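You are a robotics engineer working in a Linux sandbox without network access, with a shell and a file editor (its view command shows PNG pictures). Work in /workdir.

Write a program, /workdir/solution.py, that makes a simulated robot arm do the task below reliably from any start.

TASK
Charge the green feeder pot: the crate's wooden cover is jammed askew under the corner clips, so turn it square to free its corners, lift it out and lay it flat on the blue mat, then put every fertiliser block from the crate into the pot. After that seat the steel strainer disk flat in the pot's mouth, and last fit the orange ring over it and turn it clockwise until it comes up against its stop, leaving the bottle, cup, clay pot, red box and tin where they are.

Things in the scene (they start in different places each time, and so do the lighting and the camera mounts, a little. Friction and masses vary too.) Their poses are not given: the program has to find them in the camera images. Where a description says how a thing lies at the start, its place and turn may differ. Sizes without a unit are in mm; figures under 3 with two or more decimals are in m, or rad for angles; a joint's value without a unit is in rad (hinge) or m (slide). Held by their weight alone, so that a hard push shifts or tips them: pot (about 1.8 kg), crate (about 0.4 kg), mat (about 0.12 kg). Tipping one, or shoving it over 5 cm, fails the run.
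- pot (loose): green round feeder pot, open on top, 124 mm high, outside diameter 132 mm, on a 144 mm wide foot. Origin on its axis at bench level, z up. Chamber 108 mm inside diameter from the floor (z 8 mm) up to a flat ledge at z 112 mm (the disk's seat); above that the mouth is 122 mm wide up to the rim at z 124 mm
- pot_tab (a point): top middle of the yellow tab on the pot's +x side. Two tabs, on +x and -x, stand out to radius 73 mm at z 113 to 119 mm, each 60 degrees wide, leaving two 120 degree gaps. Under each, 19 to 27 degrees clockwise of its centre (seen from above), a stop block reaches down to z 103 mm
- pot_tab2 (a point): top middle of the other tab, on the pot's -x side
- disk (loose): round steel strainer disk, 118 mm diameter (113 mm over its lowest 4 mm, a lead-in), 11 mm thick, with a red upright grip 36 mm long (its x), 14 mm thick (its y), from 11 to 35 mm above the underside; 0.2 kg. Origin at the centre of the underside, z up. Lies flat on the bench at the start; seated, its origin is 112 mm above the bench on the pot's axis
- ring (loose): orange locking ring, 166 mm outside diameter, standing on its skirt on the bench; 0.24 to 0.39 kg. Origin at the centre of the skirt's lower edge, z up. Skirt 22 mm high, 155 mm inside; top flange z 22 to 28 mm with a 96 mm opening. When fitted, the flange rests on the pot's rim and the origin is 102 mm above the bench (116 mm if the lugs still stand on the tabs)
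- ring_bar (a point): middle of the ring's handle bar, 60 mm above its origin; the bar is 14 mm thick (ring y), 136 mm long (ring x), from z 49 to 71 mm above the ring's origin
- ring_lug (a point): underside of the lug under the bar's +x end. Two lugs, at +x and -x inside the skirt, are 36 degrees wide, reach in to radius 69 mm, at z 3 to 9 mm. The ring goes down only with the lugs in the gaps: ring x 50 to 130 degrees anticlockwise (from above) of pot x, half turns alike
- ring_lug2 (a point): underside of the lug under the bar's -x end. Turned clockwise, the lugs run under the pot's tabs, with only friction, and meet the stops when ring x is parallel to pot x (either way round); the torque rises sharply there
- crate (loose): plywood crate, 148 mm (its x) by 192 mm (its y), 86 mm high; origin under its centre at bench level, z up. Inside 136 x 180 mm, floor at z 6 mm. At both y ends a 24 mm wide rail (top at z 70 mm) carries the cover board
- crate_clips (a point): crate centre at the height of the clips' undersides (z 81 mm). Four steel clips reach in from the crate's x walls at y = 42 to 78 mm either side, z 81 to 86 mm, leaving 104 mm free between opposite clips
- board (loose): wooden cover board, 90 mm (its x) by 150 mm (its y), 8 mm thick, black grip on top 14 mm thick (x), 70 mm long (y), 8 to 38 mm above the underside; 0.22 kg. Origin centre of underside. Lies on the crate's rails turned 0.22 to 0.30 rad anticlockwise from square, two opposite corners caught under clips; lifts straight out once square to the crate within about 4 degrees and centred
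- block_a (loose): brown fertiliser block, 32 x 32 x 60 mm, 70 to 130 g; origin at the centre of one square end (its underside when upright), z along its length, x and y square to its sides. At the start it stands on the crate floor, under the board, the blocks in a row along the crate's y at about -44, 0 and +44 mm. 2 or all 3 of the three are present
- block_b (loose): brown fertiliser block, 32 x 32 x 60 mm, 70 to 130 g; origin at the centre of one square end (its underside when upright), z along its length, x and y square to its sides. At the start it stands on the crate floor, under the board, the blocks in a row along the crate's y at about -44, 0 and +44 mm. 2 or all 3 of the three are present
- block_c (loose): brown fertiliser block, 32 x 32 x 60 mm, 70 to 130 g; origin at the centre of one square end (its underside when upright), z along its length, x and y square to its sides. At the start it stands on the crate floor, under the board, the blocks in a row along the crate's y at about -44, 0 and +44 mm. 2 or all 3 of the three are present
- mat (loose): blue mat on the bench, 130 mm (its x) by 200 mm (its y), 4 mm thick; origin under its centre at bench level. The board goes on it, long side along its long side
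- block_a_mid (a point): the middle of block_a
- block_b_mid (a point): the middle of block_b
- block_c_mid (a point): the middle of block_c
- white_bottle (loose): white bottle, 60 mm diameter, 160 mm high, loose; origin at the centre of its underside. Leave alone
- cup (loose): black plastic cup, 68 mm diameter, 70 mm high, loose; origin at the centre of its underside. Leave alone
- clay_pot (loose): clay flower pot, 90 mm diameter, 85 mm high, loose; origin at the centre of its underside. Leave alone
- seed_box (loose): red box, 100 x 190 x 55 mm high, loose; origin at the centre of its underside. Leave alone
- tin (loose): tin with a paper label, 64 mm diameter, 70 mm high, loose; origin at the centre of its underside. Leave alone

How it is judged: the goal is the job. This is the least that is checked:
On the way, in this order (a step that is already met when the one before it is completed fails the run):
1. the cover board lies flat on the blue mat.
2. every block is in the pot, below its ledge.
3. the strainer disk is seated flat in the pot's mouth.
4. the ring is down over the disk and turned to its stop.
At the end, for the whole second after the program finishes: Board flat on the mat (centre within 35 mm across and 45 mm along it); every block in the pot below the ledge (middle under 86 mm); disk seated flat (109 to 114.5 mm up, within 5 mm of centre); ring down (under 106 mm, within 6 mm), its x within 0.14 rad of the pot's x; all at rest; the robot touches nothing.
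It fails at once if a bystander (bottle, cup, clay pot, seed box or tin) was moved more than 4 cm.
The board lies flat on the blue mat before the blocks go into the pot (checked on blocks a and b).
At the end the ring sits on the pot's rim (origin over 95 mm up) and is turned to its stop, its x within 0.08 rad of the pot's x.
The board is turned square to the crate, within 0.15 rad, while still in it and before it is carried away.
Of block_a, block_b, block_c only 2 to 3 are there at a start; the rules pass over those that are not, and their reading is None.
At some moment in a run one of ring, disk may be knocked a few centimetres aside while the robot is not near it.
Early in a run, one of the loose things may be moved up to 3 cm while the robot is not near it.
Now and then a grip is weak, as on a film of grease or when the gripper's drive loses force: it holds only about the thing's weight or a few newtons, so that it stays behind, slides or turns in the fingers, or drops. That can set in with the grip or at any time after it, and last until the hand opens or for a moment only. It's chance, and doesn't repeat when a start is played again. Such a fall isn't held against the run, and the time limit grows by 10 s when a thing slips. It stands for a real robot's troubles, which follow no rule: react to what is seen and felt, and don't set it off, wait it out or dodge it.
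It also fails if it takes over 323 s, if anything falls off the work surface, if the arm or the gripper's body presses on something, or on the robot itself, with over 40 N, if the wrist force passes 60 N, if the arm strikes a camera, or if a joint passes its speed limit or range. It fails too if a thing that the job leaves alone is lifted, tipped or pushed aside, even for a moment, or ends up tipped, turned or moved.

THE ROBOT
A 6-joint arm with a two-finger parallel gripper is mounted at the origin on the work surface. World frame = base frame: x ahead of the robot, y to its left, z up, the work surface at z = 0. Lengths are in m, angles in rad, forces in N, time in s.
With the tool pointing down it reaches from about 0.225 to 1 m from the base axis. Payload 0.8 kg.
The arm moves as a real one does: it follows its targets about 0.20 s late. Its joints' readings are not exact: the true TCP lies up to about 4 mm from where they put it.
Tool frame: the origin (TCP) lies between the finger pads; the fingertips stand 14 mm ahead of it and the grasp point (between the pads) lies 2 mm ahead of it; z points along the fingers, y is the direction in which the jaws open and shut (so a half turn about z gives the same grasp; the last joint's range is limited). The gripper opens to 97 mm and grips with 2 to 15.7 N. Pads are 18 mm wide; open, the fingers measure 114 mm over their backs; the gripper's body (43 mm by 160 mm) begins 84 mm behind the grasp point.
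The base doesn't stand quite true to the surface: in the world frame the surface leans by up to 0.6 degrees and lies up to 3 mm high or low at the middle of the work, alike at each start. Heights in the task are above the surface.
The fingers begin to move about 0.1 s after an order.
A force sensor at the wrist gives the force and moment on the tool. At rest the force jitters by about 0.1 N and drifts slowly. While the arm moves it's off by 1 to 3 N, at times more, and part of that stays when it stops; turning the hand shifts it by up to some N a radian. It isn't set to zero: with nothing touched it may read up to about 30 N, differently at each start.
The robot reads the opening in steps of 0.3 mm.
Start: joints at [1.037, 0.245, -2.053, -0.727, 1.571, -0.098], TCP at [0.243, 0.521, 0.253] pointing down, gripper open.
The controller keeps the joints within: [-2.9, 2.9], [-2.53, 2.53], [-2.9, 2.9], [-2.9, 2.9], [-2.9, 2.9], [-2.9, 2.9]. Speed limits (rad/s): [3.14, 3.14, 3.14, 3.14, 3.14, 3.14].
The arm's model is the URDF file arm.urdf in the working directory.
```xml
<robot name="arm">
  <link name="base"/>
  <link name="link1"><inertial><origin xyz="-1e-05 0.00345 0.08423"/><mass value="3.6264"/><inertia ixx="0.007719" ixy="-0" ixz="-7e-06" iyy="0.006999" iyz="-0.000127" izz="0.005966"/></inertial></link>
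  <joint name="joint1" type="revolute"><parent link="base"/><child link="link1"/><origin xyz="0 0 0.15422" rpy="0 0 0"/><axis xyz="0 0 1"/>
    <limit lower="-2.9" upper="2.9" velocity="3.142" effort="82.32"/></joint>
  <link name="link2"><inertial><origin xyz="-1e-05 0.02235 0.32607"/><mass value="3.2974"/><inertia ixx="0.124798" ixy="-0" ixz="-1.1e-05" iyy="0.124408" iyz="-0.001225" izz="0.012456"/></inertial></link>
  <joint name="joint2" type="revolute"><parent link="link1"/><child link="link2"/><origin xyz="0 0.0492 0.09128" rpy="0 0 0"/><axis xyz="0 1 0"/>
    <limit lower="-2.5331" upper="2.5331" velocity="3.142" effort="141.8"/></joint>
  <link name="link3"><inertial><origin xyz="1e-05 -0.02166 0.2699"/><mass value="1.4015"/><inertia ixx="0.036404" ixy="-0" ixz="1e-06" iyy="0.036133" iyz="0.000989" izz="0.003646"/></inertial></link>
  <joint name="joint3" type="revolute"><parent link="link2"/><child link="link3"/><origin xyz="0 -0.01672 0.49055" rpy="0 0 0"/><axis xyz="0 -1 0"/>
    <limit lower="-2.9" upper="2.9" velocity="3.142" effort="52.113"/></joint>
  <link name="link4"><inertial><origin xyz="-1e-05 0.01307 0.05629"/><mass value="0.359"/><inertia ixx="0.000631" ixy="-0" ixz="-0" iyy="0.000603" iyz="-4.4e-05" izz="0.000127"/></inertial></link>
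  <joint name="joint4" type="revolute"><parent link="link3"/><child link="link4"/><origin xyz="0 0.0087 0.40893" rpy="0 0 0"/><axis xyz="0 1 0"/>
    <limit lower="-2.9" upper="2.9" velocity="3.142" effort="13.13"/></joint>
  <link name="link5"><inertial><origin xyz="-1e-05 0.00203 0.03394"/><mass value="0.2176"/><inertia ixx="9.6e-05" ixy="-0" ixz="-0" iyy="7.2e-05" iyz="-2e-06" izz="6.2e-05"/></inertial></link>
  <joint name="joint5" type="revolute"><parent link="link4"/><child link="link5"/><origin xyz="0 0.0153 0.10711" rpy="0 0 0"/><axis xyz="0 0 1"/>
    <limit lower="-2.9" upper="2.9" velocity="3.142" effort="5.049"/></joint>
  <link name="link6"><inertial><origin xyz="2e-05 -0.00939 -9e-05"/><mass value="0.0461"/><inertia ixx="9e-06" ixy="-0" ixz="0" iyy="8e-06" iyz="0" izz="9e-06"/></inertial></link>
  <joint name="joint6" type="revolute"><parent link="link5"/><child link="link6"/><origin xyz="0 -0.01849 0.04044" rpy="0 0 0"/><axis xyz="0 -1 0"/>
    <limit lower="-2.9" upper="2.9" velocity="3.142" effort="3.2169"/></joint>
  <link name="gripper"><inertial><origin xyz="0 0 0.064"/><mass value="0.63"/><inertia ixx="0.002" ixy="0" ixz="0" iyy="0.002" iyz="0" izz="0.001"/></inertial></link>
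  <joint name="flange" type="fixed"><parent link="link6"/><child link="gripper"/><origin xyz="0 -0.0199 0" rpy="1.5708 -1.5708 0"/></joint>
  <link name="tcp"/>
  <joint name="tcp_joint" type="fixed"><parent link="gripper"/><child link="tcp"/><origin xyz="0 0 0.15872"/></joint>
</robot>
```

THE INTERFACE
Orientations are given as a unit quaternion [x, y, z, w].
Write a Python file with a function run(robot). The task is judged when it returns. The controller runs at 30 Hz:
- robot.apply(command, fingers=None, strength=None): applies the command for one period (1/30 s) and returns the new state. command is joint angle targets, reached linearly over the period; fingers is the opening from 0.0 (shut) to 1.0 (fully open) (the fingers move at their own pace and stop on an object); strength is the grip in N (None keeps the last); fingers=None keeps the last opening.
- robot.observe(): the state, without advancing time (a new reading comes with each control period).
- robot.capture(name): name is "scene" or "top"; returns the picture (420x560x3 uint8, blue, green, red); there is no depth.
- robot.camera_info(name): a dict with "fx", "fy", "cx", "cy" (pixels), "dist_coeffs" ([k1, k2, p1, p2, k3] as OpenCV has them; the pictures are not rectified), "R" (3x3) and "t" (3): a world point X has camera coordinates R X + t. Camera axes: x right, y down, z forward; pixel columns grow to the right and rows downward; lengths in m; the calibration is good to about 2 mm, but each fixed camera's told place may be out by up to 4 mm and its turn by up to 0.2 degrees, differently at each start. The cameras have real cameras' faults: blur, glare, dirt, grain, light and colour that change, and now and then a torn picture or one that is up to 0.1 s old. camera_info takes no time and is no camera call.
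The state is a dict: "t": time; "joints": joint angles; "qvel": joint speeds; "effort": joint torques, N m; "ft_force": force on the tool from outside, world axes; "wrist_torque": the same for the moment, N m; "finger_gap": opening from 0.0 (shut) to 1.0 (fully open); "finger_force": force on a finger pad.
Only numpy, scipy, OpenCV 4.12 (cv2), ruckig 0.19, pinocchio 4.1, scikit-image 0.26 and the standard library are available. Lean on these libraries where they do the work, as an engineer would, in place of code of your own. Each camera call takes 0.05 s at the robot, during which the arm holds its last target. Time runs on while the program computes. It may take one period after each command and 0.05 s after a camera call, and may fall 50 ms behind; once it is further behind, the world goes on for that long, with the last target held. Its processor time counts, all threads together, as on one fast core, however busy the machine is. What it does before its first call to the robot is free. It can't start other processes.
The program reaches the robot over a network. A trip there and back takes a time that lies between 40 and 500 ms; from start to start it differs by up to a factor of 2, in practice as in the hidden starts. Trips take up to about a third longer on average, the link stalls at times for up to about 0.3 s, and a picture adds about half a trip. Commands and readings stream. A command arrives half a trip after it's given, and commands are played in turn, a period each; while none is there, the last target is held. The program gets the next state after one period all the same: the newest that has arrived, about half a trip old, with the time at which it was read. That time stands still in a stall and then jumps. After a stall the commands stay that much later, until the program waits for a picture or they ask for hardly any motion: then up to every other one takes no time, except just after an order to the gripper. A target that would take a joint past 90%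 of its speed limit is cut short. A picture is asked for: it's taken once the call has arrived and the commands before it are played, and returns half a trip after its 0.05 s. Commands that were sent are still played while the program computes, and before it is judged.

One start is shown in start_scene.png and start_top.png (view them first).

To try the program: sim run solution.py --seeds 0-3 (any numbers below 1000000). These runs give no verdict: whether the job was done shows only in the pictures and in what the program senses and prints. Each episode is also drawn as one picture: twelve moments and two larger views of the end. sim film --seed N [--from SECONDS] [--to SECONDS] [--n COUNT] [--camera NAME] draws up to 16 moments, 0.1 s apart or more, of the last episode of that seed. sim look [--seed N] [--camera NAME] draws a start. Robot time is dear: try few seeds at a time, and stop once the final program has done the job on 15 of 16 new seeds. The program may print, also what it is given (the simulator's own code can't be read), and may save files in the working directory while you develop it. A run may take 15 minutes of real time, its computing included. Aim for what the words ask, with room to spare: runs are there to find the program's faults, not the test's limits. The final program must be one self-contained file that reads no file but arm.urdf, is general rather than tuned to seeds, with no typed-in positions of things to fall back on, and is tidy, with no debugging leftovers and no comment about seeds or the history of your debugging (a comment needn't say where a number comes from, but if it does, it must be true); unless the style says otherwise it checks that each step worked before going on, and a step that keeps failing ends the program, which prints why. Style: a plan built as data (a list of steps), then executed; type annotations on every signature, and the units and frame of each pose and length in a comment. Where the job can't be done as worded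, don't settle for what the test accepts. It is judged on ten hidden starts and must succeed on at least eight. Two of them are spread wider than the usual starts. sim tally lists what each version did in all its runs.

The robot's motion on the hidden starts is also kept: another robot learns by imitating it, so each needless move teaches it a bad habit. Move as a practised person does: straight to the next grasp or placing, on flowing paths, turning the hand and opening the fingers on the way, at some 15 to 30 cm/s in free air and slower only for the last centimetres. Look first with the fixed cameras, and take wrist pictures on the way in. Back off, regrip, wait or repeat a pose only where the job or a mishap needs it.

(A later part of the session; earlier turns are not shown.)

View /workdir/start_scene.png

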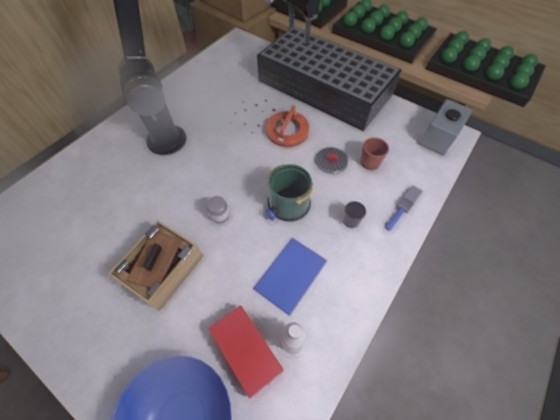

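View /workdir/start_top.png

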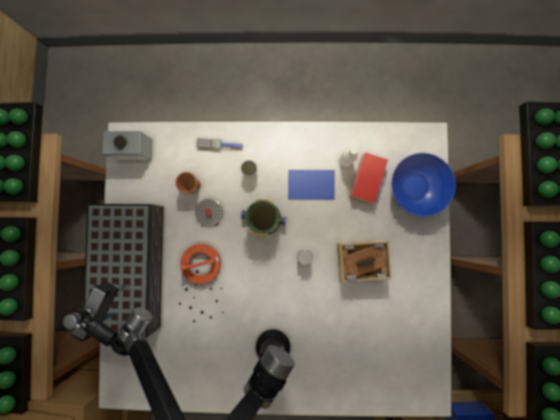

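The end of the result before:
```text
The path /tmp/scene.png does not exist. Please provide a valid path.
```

```bash
cd /workdir; ls pics; sim look --seed 0;  python -c "
import cv2,numpy as np
print(cv2.imread('looks/top_1.png').shape)
for c in ['top','scene']:
  ims=[cv2.resize(cv2.imread(f'looks/{c}_{s}.png'),(560,420)) for s in range(1,13)]
  cv2.imwrite(f'/tmp/{c}.png',np.vstack([np.hstack(ims[i*3:i*3+3]) for i in range(4)]))
"
```

View /tmp/top.png

View /tmp/scene.png

```text
look_1.png
look_10.png
look_11.png
look_12.png
look_13.png
look_14.png
look_15.png
look_16.png
look_17.png
look_18.png
look_19.png
look_2.png
look_20.png
look_21.png
look_22.png
look_23.png
look_24.png
look_25.png
look_26.png
look_27.png
look_28.png
look_29.png
look_3.png
look_30.png
look_31.png
look_32.png
look_33.png
look_34.png
look_35.png
look_36.png
look_37.png
look_38.png
look_39.png
look_4.png
look_40.png
look_41.png
look_42.png
look_43.png
look_44.png
look_45.png
look_46.png
look_47.png
look_48.png
look_49.png
look_5.png
look_50.png
look_6.png
look_7.png
look_8.png
look_9.png
picture: /workdir/pics/look_51.png
(420, 560, 3)
```

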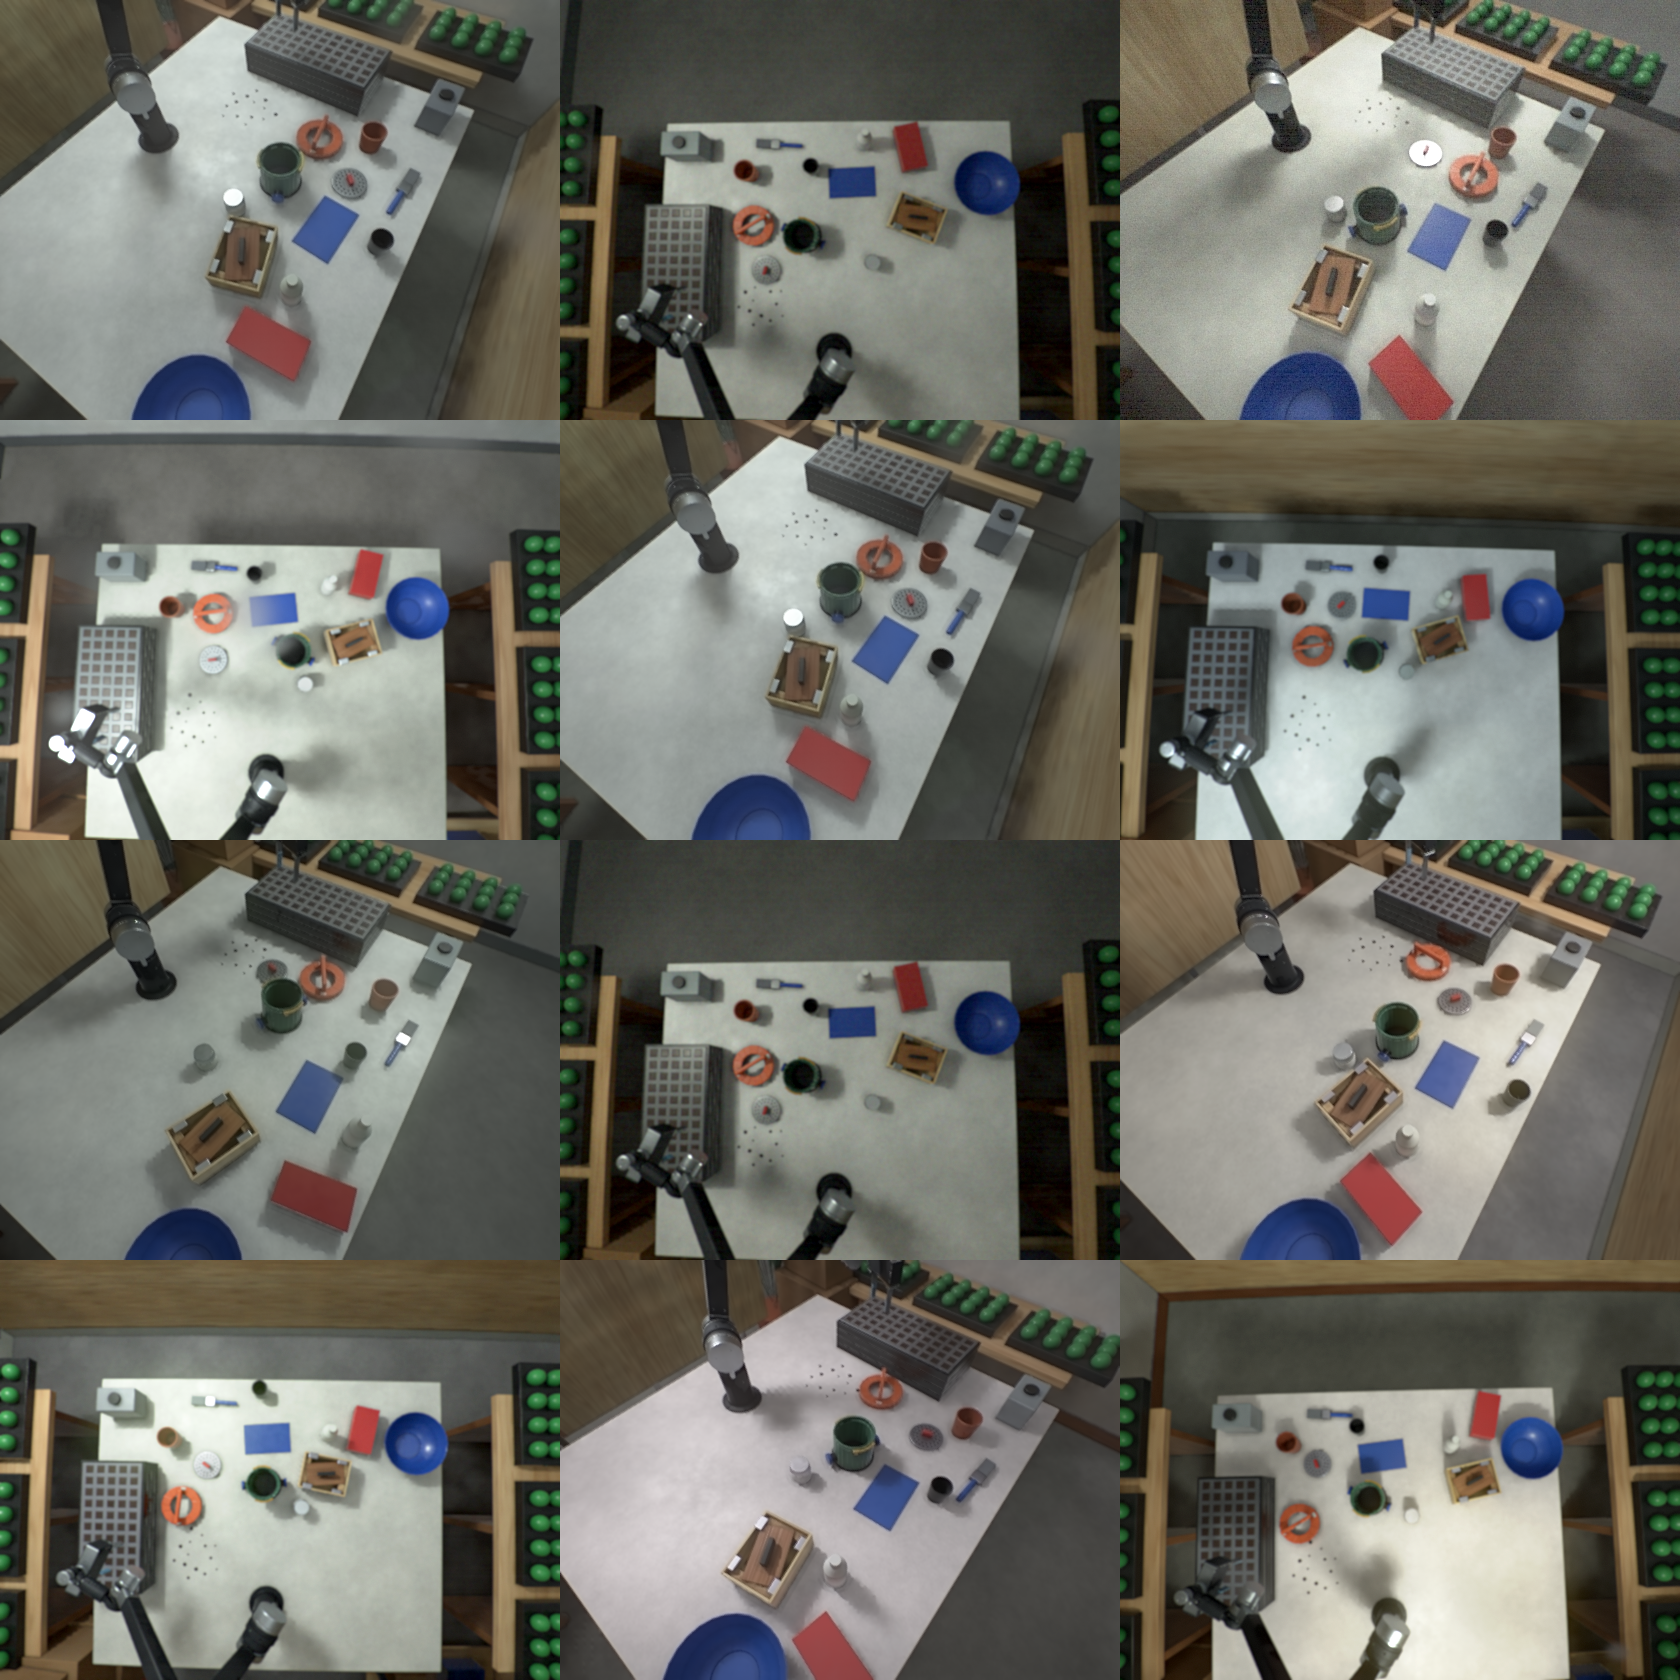

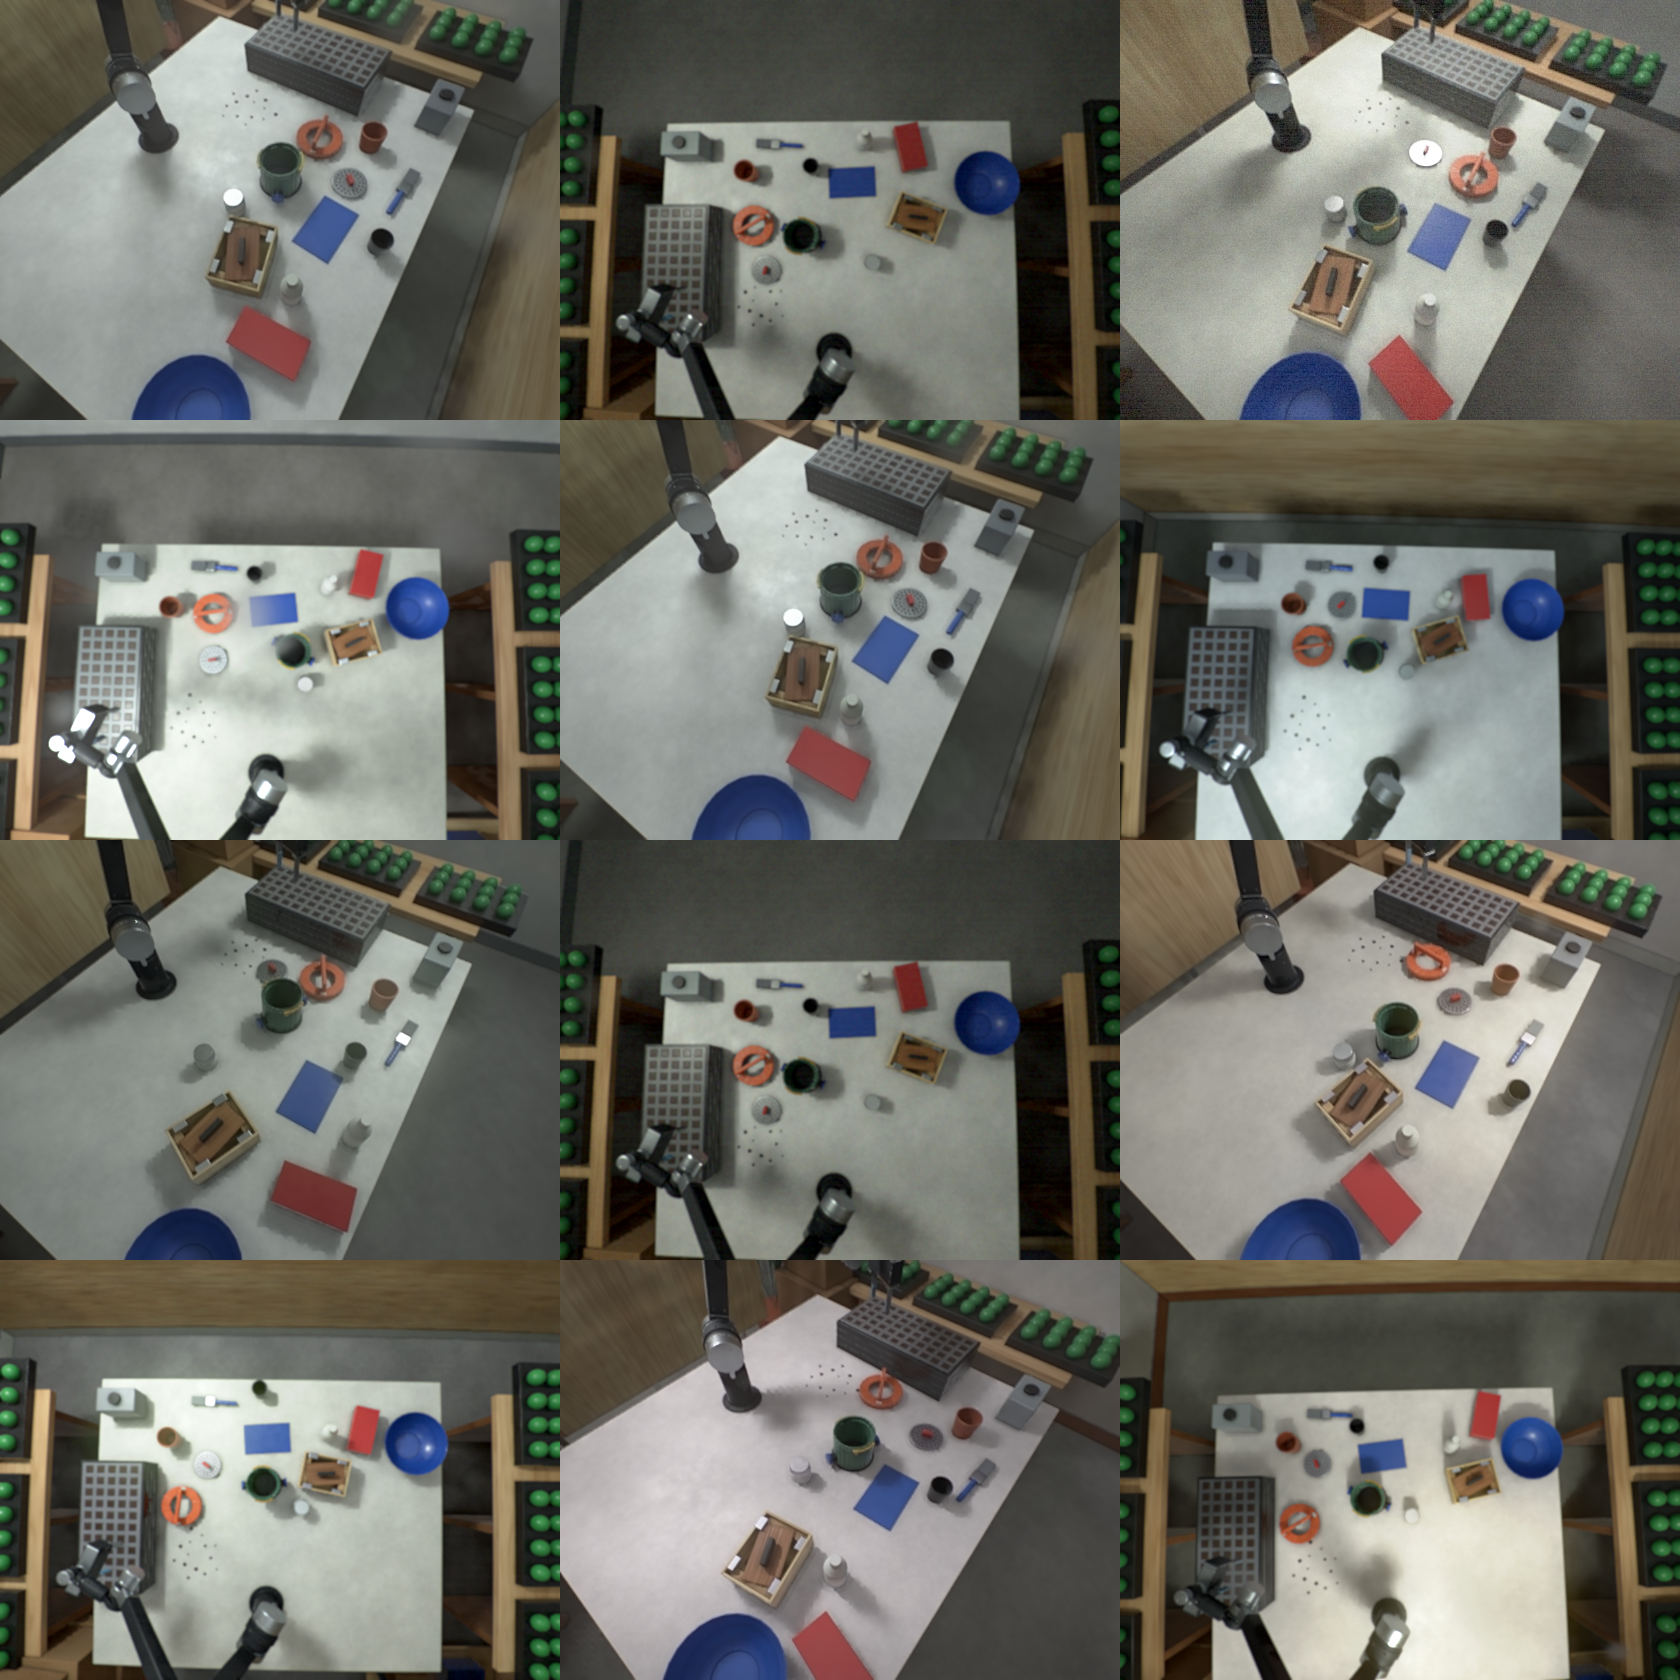

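```bash
cd /workdir; rm -rf looks; mkdir -p data dev; cat > dev/grab.py <<'E'
import pickle, time, os, numpy as np
def run(robot):
    d={'info':{c:robot.camera_info(c) for c in ('scene','top')},'ims':{'scene':[],'top':[]},'st':[robot.observe()]}
    for i in range(3):
        for c in ('scene','top'):
            d['ims'][c].append(robot.capture(c)); d['st'].append(robot.observe())
    print([round(s['t'],3) for s in d['st']])
    print(d['st'][0]); print(d['info'])
    k=int(abs(d['info']['top']['t'][0])*1e7)
    pickle.dump(d,open(f'data/g_{k}.pkl','wb')); print('saved',k, os.getcwd())
E
time sim run dev/grab.py --seeds 0-1; ls data
```

```text
seed 0: ran (2.46 s)
  peaks (forces smoothed over 0.04 s; joint_speed as a share of its limit): {'wrist_N': 0.02, 'joint_speed': 0.0}
  printed:
    [0.0, 0.15, 0.367, 0.567, 0.758, 0.942, 1.117]
    {'t': 0.0, 'joints': array([ 1.03660171,  0.24579374, -2.0532343 , -0.72615552,  1.57080594,
           -0.09840813]), 'qvel': array([ 9.15027158e-04, -3.92695487e-04, -2.04118563e-03,  2.86999504e-04,
           -1.37871001e-03, -3.99828522e-05]), 'effort': array([-6.28439659e-02, -1.84183124e+01,  8.01937026e+00, -1.50678125e+00,
           -6.32785477e-03,  4.91040015e-03]), 'ft_force': array([  3.37585031,   6.33018503, -10.59296792]), 'wrist_torque': array([ 0.14810924, -0.19224617, -0.06656357]), 'finger_force': 0.0, 'finger_gap': 1.0015016570008284}
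    {'scene': {'fx': 305.08333333333337, 'fy': 305.08333333333337, 'cx': 279.7916666666667, 'cy': 209.79166666666666, 'dist_coeffs': array([0., 0., 0., 0., 0.]), 'R': array([[ 0.81355491,  0.58148714,  0.00105437],
           [ 0.49807384, -0.69591387, -0.51732613],
           [-0.30008474,  0.42139837, -0.85578769]]), 't': array([-0.41600923, -0.27255171,  1.17737439])}, 'top': {'fx': 292.5, 'fy': 292.5, 'cx': 281.25, 'cy': 214.75, 'dist_coeffs': array([-0.0298,  0.    ,  0.    ,  0.    ,  0.    ]), 'R': array([[ 0.01251504, -0.99991494, -0.00367359],
           [-0.99710234, -0.01220398, -0.07508657],
           [ 0.07503535,  0.00460266, -0.99717025]]), 't': array([-0.0626193 ,  0.56660225,  1.20837519])}}
    saved 626193 /workdir
seed 1: ran (2.79 s)
  peaks (forces smoothed over 0.04 s; joint_speed as a share of its limit): {'wrist_N': 0.02, 'joint_speed': 0.0}
  printed:
    [0.0, 0.192, 0.425, 0.675, 0.908, 1.175, 1.433]
    {'t': 0.0, 'joints': array([ 1.03660553,  0.24579724, -2.05323962, -0.72615931,  1.57080702,
           -0.09839804]), 'qvel': array([-8.72648728e-05,  3.13850492e-04, -1.82741402e-03,  8.29902858e-04,
            1.41035585e-03,  1.22467952e-03]), 'effort': array([-6.01977638e-02, -1.84343140e+01,  8.02540981e+00, -1.50496906e+00,
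            7.15660258e-03,  1.13928718e-02]), 'ft_force': array([ 0.89896287, -6.14754402, -2.73458332]), 'wrist_torque': array([-0.05462836,  0.0328206 , -0.07536782]), 'finger_force': 0.0, 'finger_gap': 1.0015016570008284}
    {'scene': {'fx': 305.08333333333337, 'fy': 305.08333333333337, 'cx': 279.7916666666667, 'cy': 209.79166666666666, 'dist_coeffs': array([0., 0., 0., 0., 0.]), 'R': array([[ 0.8501036 ,  0.52649862, -0.01109394],
           [ 0.45768239, -0.74908266, -0.47895929],
           [-0.26048169,  0.40208752, -0.87776701]]), 't': array([-0.45651596, -0.2720587 ,  1.14481558])}, 'top': {'fx': 292.5, 'fy': 292.5, 'cx': 281.25, 'cy': 214.75, 'dist_coeffs': array([-0.0298,  0.    ,  0.    ,  0.    ,  0.    ]), 'R': array([[ 0.01433505, -0.99962248,  0.02343948],
           [-0.99686436, -0.01611208, -0.07747162],
           [ 0.07782003, -0.02225542, -0.99671899]]), 't': array([-0.07695982,  0.5700235 ,  1.18873271])}}
    saved 769598 /workdir
2 run
g_626193.pkl
g_769598.pkl

real	0m4.315s
user	0m0.035s
sys	0m0.000s
```

```bash
cd /workdir; rm data/*; sed -i '/print(d\[/d; s/range(3)/range(2)/' dev/grab.py; sim run dev/grab.py --seeds 0-29 > /tmp/g.txt; python - <<'E'
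import re,os
t=open('/tmp/g.txt').read()
for s,k in re.findall(r'seed (\d+): ran.*?saved (\d+)',t,re.S):
    os.rename(f'data/g_{k}.pkl',f'data/s{s}.pkl')
E
grep -A1 printed /tmp/g.txt | grep '\[' ; ls data pics | head -100 | tr '\n' ' '
```

```text
    [0.0, 0.15, 0.367, 0.567, 0.758]
    [0.0, 0.192, 0.425, 0.675, 0.908]
    [0.0, 0.15, 0.383, 0.608, 0.825]
    [0.0, 0.2, 0.467, 0.725, 1.025]
    [0.0, 0.167, 0.408, 0.633, 0.9]
    [0.0, 0.2, 0.467, 0.717, 0.983]
    [0.0, 0.15, 0.358, 0.558, 0.775]
    [0.0, 0.183, 0.425, 0.692, 0.967]
    [0.0, 0.192, 0.467, 0.733, 1.008]
    [0.0, 0.183, 0.417, 0.658, 0.883]
    [0.0, 0.175, 0.425, 0.667, 0.908]
    [0.0, 0.192, 0.433, 0.675, 0.925]
    [0.0, 0.175, 0.442, 0.7, 0.967]
    [0.0, 0.192, 0.458, 0.692, 0.933]
    [0.0, 0.175, 0.45, 0.683, 0.925]
    [0.0, 0.167, 0.383, 0.6, 0.817]
    [0.0, 0.158, 0.383, 0.6, 0.817]
    [0.0, 0.2, 0.508, 0.783, 1.083]
    [0.0, 0.192, 0.433, 0.65, 0.883]
    [0.0, 0.283, 0.508, 0.742, 1.0]
    [0.0, 0.175, 0.4, 0.608, 0.825]
    [0.0, 0.225, 0.508, 0.8, 1.117]
    [0.0, 0.15, 0.333, 0.533, 0.717]
    [0.0, 0.167, 0.367, 0.592, 0.792]
    [0.0, 0.167, 0.35, 0.567, 0.758]
    [0.0, 0.192, 0.45, 0.7, 0.958]
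    [0.0, 0.158, 0.383, 0.617, 0.825]
    [0.0, 0.158, 0.367, 0.583, 0.783]
    [0.0, 0.175, 0.383, 0.583, 0.825]
    [0.0, 0.133, 0.333, 0.533, 0.717]
data: s0.pkl s1.pkl s10.pkl s11.pkl s12.pkl s13.pkl s14.pkl s15.pkl s16.pkl s17.pkl s18.pkl s19.pkl s2.pkl s20.pkl s21.pkl s22.pkl s23.pkl s24.pkl s25.pkl s26.pkl s27.pkl s28.pkl s29.pkl s3.pkl s4.pkl s5.pkl s6.pkl s7.pkl s8.pkl s9.pkl  pics: look_1.png look_10.png look_11.png look_12.png look_13.png look_14.png look_15.png look_16.png look_17.png look_18.png look_19.png look_2.png look_20.png look_21.png look_22.png look_23.png look_24.png look_25.png look_26.png look_27.png look_28.png look_29.png look_3.png look_30.png look_31.png look_32.png look_33.png look_34.png look_35.png look_36.png look_37.png look_38.png look_39.png look_4.png look_40.png look_41.png look_42.png look_43.png look_44.png look_45.png look_46.png look_47.png look_48.png look_49.png look_5.png look_50.png look_51.png look_6.png look_7.png look_8.png look_9.png
```

```bash
cd /workdir; cat > dev/util.py <<'E'
import pickle,cv2,numpy as np
def load(s): return pickle.load(open(f'/workdir/data/s{s}.pkl','rb'))
def proj(info,P):
    X=np.asarray(P)@info['R'].T+info['t']; x=X[...,:2]/X[...,2:]; r2=(x**2).sum(-1,keepdims=True)
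    x=x*(1+info['dist_coeffs'][0]*r2)
    return x*[info['fx'],info['fy']]+[info['cx'],info['cy']]
def ortho(im,info,z,x0,x1,y0,y1,res):
    xs=np.arange(x1,x0,-res);ys=np.arange(y1,y0,-res)
    X,Y=np.meshgrid(xs,ys,indexing='ij'); uv=proj(info,np.stack([X,Y,0*X+z],-1)).astype(np.float32)
    return cv2.remap(im,uv[...,0],uv[...,1],cv2.INTER_CUBIC)
E
python - <<'E'
import sys; sys.path.insert(0,'dev')
from util import *
ims=[]
for s in range(30):
    d=load(s); o=ortho(d['ims']['top'][0],d['info']['top'],0.03,0.1,1.0,-0.65,0.55,0.003)
    cv2.putText(o,str(s),(5,290),0,0.7,(0,0,255),2); ims.append(o)
    if s<10: print([ (c,(-d['info'][c]['R'].T@d['info'][c]['t']).round(3), d['info'][c]['dist_coeffs'][0],d['info'][c]['fx']) for c in d['info']])
cv2.imwrite('/tmp/top.png',np.vstack([np.hstack(ims[i*5:i*5+5]) for i in range(6)]))
E
```

View /tmp/top.png

```text
[('scene', array([ 0.828, -0.444,  0.867]), np.float64(0.0), 305.08333333333337), ('top', array([ 0.475, -0.061,  1.247]), np.float64(-0.0298), 292.5)]
[('scene', array([ 0.811, -0.424,  0.87 ]), np.float64(0.0), 305.08333333333337), ('top', array([ 0.477, -0.041,  1.231]), np.float64(-0.0298), 292.5)]
[('scene', array([ 0.801, -0.419,  0.864]), np.float64(0.0), 305.08333333333337), ('top', array([ 0.473, -0.069,  1.23 ]), np.float64(-0.0298), 292.5)]
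[('scene', array([ 0.817, -0.419,  0.863]), np.float64(0.0), 305.08333333333337), ('top', array([ 0.503, -0.074,  1.262]), np.float64(-0.0298), 292.5)]
[('scene', array([ 0.842, -0.429,  0.857]), np.float64(0.0), 305.08333333333337), ('top', array([ 0.492, -0.069,  1.255]), np.float64(-0.0298), 292.5)]
[('scene', array([ 0.839, -0.426,  0.864]), np.float64(0.0), 305.08333333333337), ('top', array([ 0.48 , -0.061,  1.262]), np.float64(-0.0298), 292.5)]
[('scene', array([ 0.829, -0.418,  0.872]), np.float64(0.0), 305.08333333333337), ('top', array([ 0.472, -0.057,  1.228]), np.float64(-0.0298), 292.5)]
[('scene', array([ 0.801, -0.437,  0.845]), np.float64(0.0), 305.08333333333337), ('top', array([ 0.464, -0.061,  1.238]), np.float64(-0.0298), 292.5)]
[('scene', array([ 0.826, -0.407,  0.862]), np.float64(0.0), 305.08333333333337), ('top', array([ 0.476, -0.046,  1.263]), np.float64(-0.0298), 292.5)]
[('scene', array([ 0.8  , -0.425,  0.871]), np.float64(0.0), 305.08333333333337), ('top', array([ 0.489, -0.068,  1.247]), np.float64(-0.0298), 292.5)]
```

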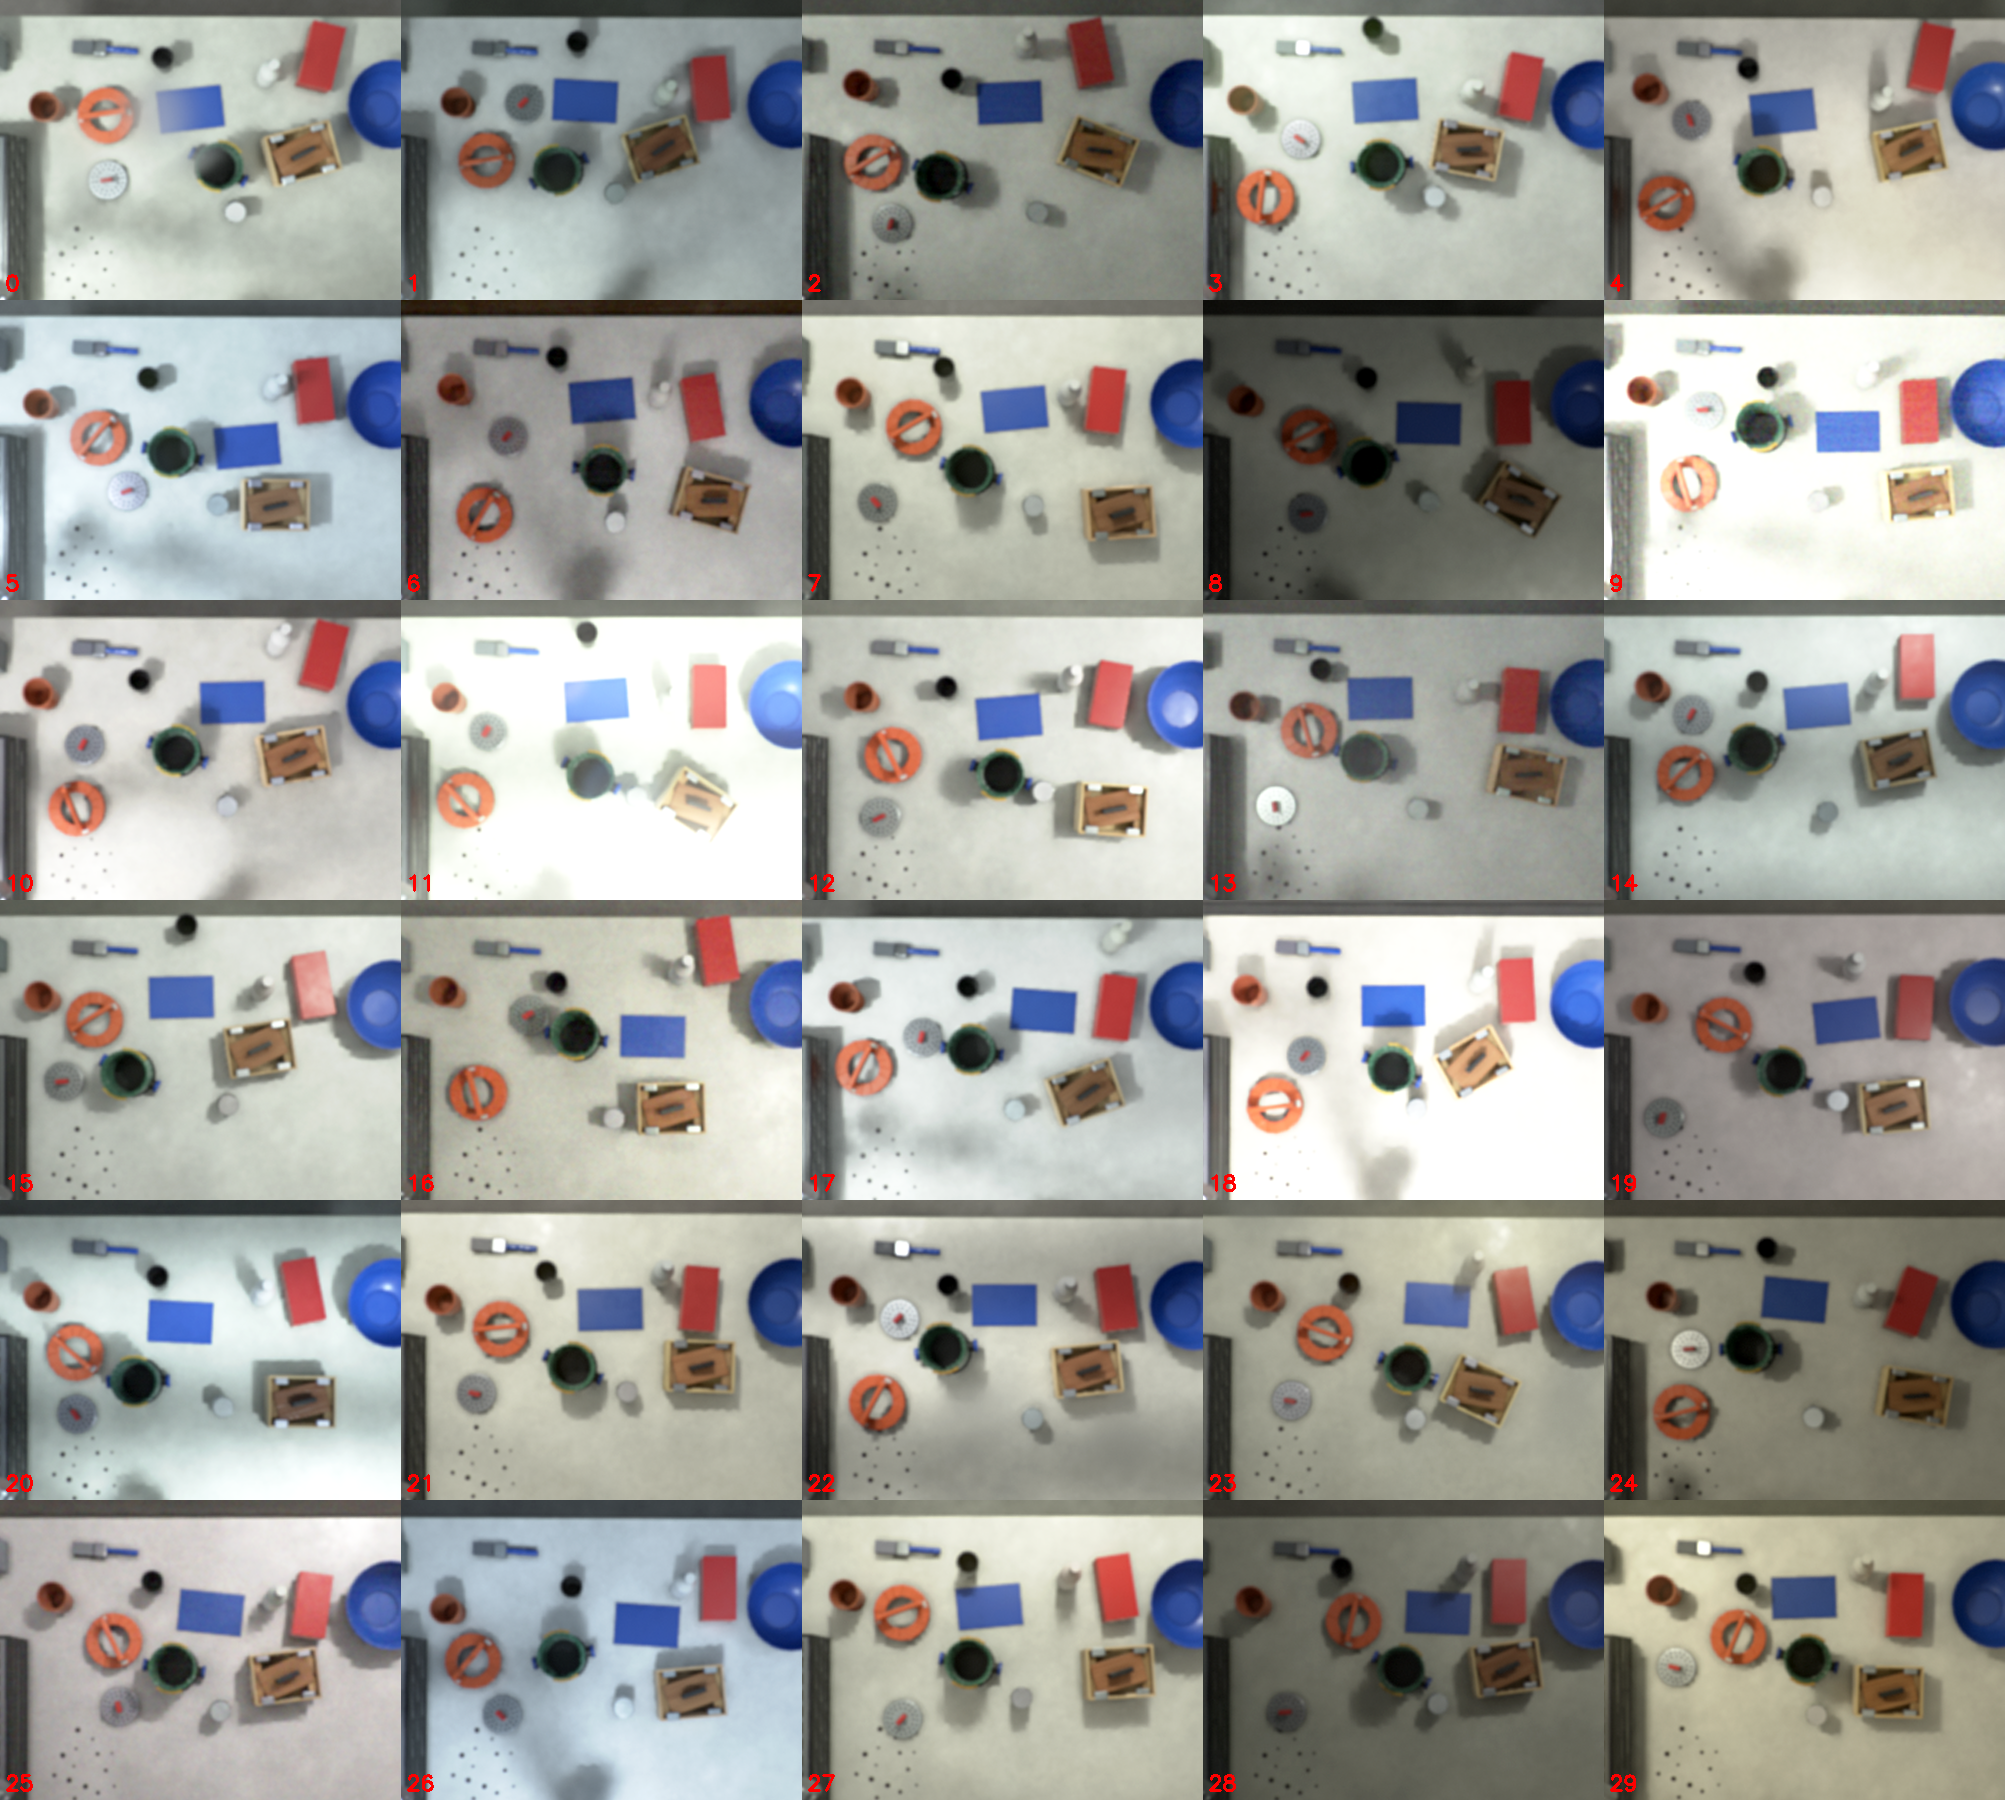

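```bash
cd /workdir; cat > dev/explore.py <<'E'
import pickle, numpy as np, pinocchio as pin
M=pin.buildModelFromUrdf('arm.urdf');D=M.createData();F=M.getFrameId('tcp')
def fk(q):
    pin.framesForwardKinematics(M,D,q);return D.oMf[F].copy()
def Rz(y):
    c,s=np.cos(y),np.sin(y);return np.array([[c,s,0],[s,-c,0],[0,0,-1.]])
def ik(p,q):
    for _ in range(6):
        T=fk(q);e=np.r_[p[:3]-T.translation,pin.log3(Rz(p[3])@T.rotation.T)]
        q=q+np.linalg.solve(pin.computeFrameJacobian(M,D,q,F,pin.LOCAL_WORLD_ALIGNED),e)
    return q
def run(robot):
    s=robot.observe();q=s['joints'].copy();T=fk(q);p=np.r_[T.translation,np.arctan2(T.rotation[1,0],T.rotation[0,0])]
    print(p,T.rotation.round(3))
    d={'info':{c:robot.camera_info(c) for c in ('scene','top')},'shots':[],'log':[]}
    def shot(): d['shots'].append({'scene':robot.capture('scene'),'top':robot.capture('top'),'st':robot.observe()})
    shot()
    y0=p[3]
    for g,f in [([.5,.3,.2,y0-.5],1),([.5,.08,.2,y0-1.2],.35),([.5,-.3,.2,y0-2.],.6),([.5,-.3,.2,y0-1.],.15),([.3,-.15,.2,y0-1.],.35),([.3,-.15,.06,y0-1.],.35),([.3,-.15,.06,y0-2.4],1)]:
        g=np.array(g);n=int(max(np.linalg.norm(g[:3]-p[:3])/.25*1.9,abs(g[3]-p[3])*1.3)*30)
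        for i in range(1,n+16):
            u=min(i/n,1);u=u**3*(10-15*u+6*u*u);c=p+(g-p)*u;q=ik(c,q);s=robot.apply(q,fingers=f);d['log'].append((c,q,f,s))
        p=g;shot()
    for i in range(300):
        if i<150: p=p-[0,0,0.0002+0.0006*(p[2]>.026),0]
        q=ik(p,q);s=robot.apply(q,fingers=.3);d['log'].append((p,q,.3,s))
        if i==45:f0=s['ft_force'][2]
        if i>45 and s['ft_force'][2]-f0>4:break
    for i in range(15):s=robot.apply(q);d['log'].append((p,q,.3,s))
    shot()
    for i in range(25):
        p=p+[0,0,.0004,0];q=ik(p,q);s=robot.apply(q,fingers=.3);d['log'].append((p,q,.3,s))
    pickle.dump(d,open('data/explore.pkl','wb'))
E
sim run dev/explore.py --seeds 7; python -c "import matplotlib" ; python - <<'E'
import sys; sys.path.insert(0,'dev')
from util import *
from explore import *
d=pickle.load(open('data/explore.pkl','rb'))
rows=[]
for sh in d['shots']:
    T=fk(sh['st']['joints']);r=[]
    for c in ('scene','top'):
        uv=proj(d['info'][c],T.translation+[0,0,.06]);im=cv2.getRectSubPix(sh[c],(110,110),tuple(map(float,uv)))
        im=cv2.resize(im,None,fx=4,fy=4,interpolation=cv2.INTER_CUBIC)
        u=(proj(d['info'][c],T.translation)-uv)*4+219.5;cv2.circle(im,tuple(int(x) for x in u),2,(0,0,255),-1);r.append(im)
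    rows.append(np.hstack(r))
cv2.imwrite('/tmp/a.png',np.vstack([np.hstack(rows[i*2:i*2+2]) for i in range(4)]))
E
```

View /tmp/a.png

```text
seed 7: ran (27.76 s)
  peaks (forces smoothed over 0.04 s; joint_speed as a share of its limit): {'wrist_N': 37.19, 'joint_speed': 0.45}
  printed:
    [0.24247028 0.52081618 0.25172298 1.13500318] [[ 0.422  0.907 -0.001]
     [ 0.907 -0.422 -0.002]
     [-0.002 -0.    -1.   ]]
seed 7 drawn, picture: /workdir/pics/film_33_7.png
1 run
Traceback (most recent call last):
  File "<string>", line 1, in <module>
    import matplotlib
ModuleNotFoundError: No module named 'matplotlib'
```

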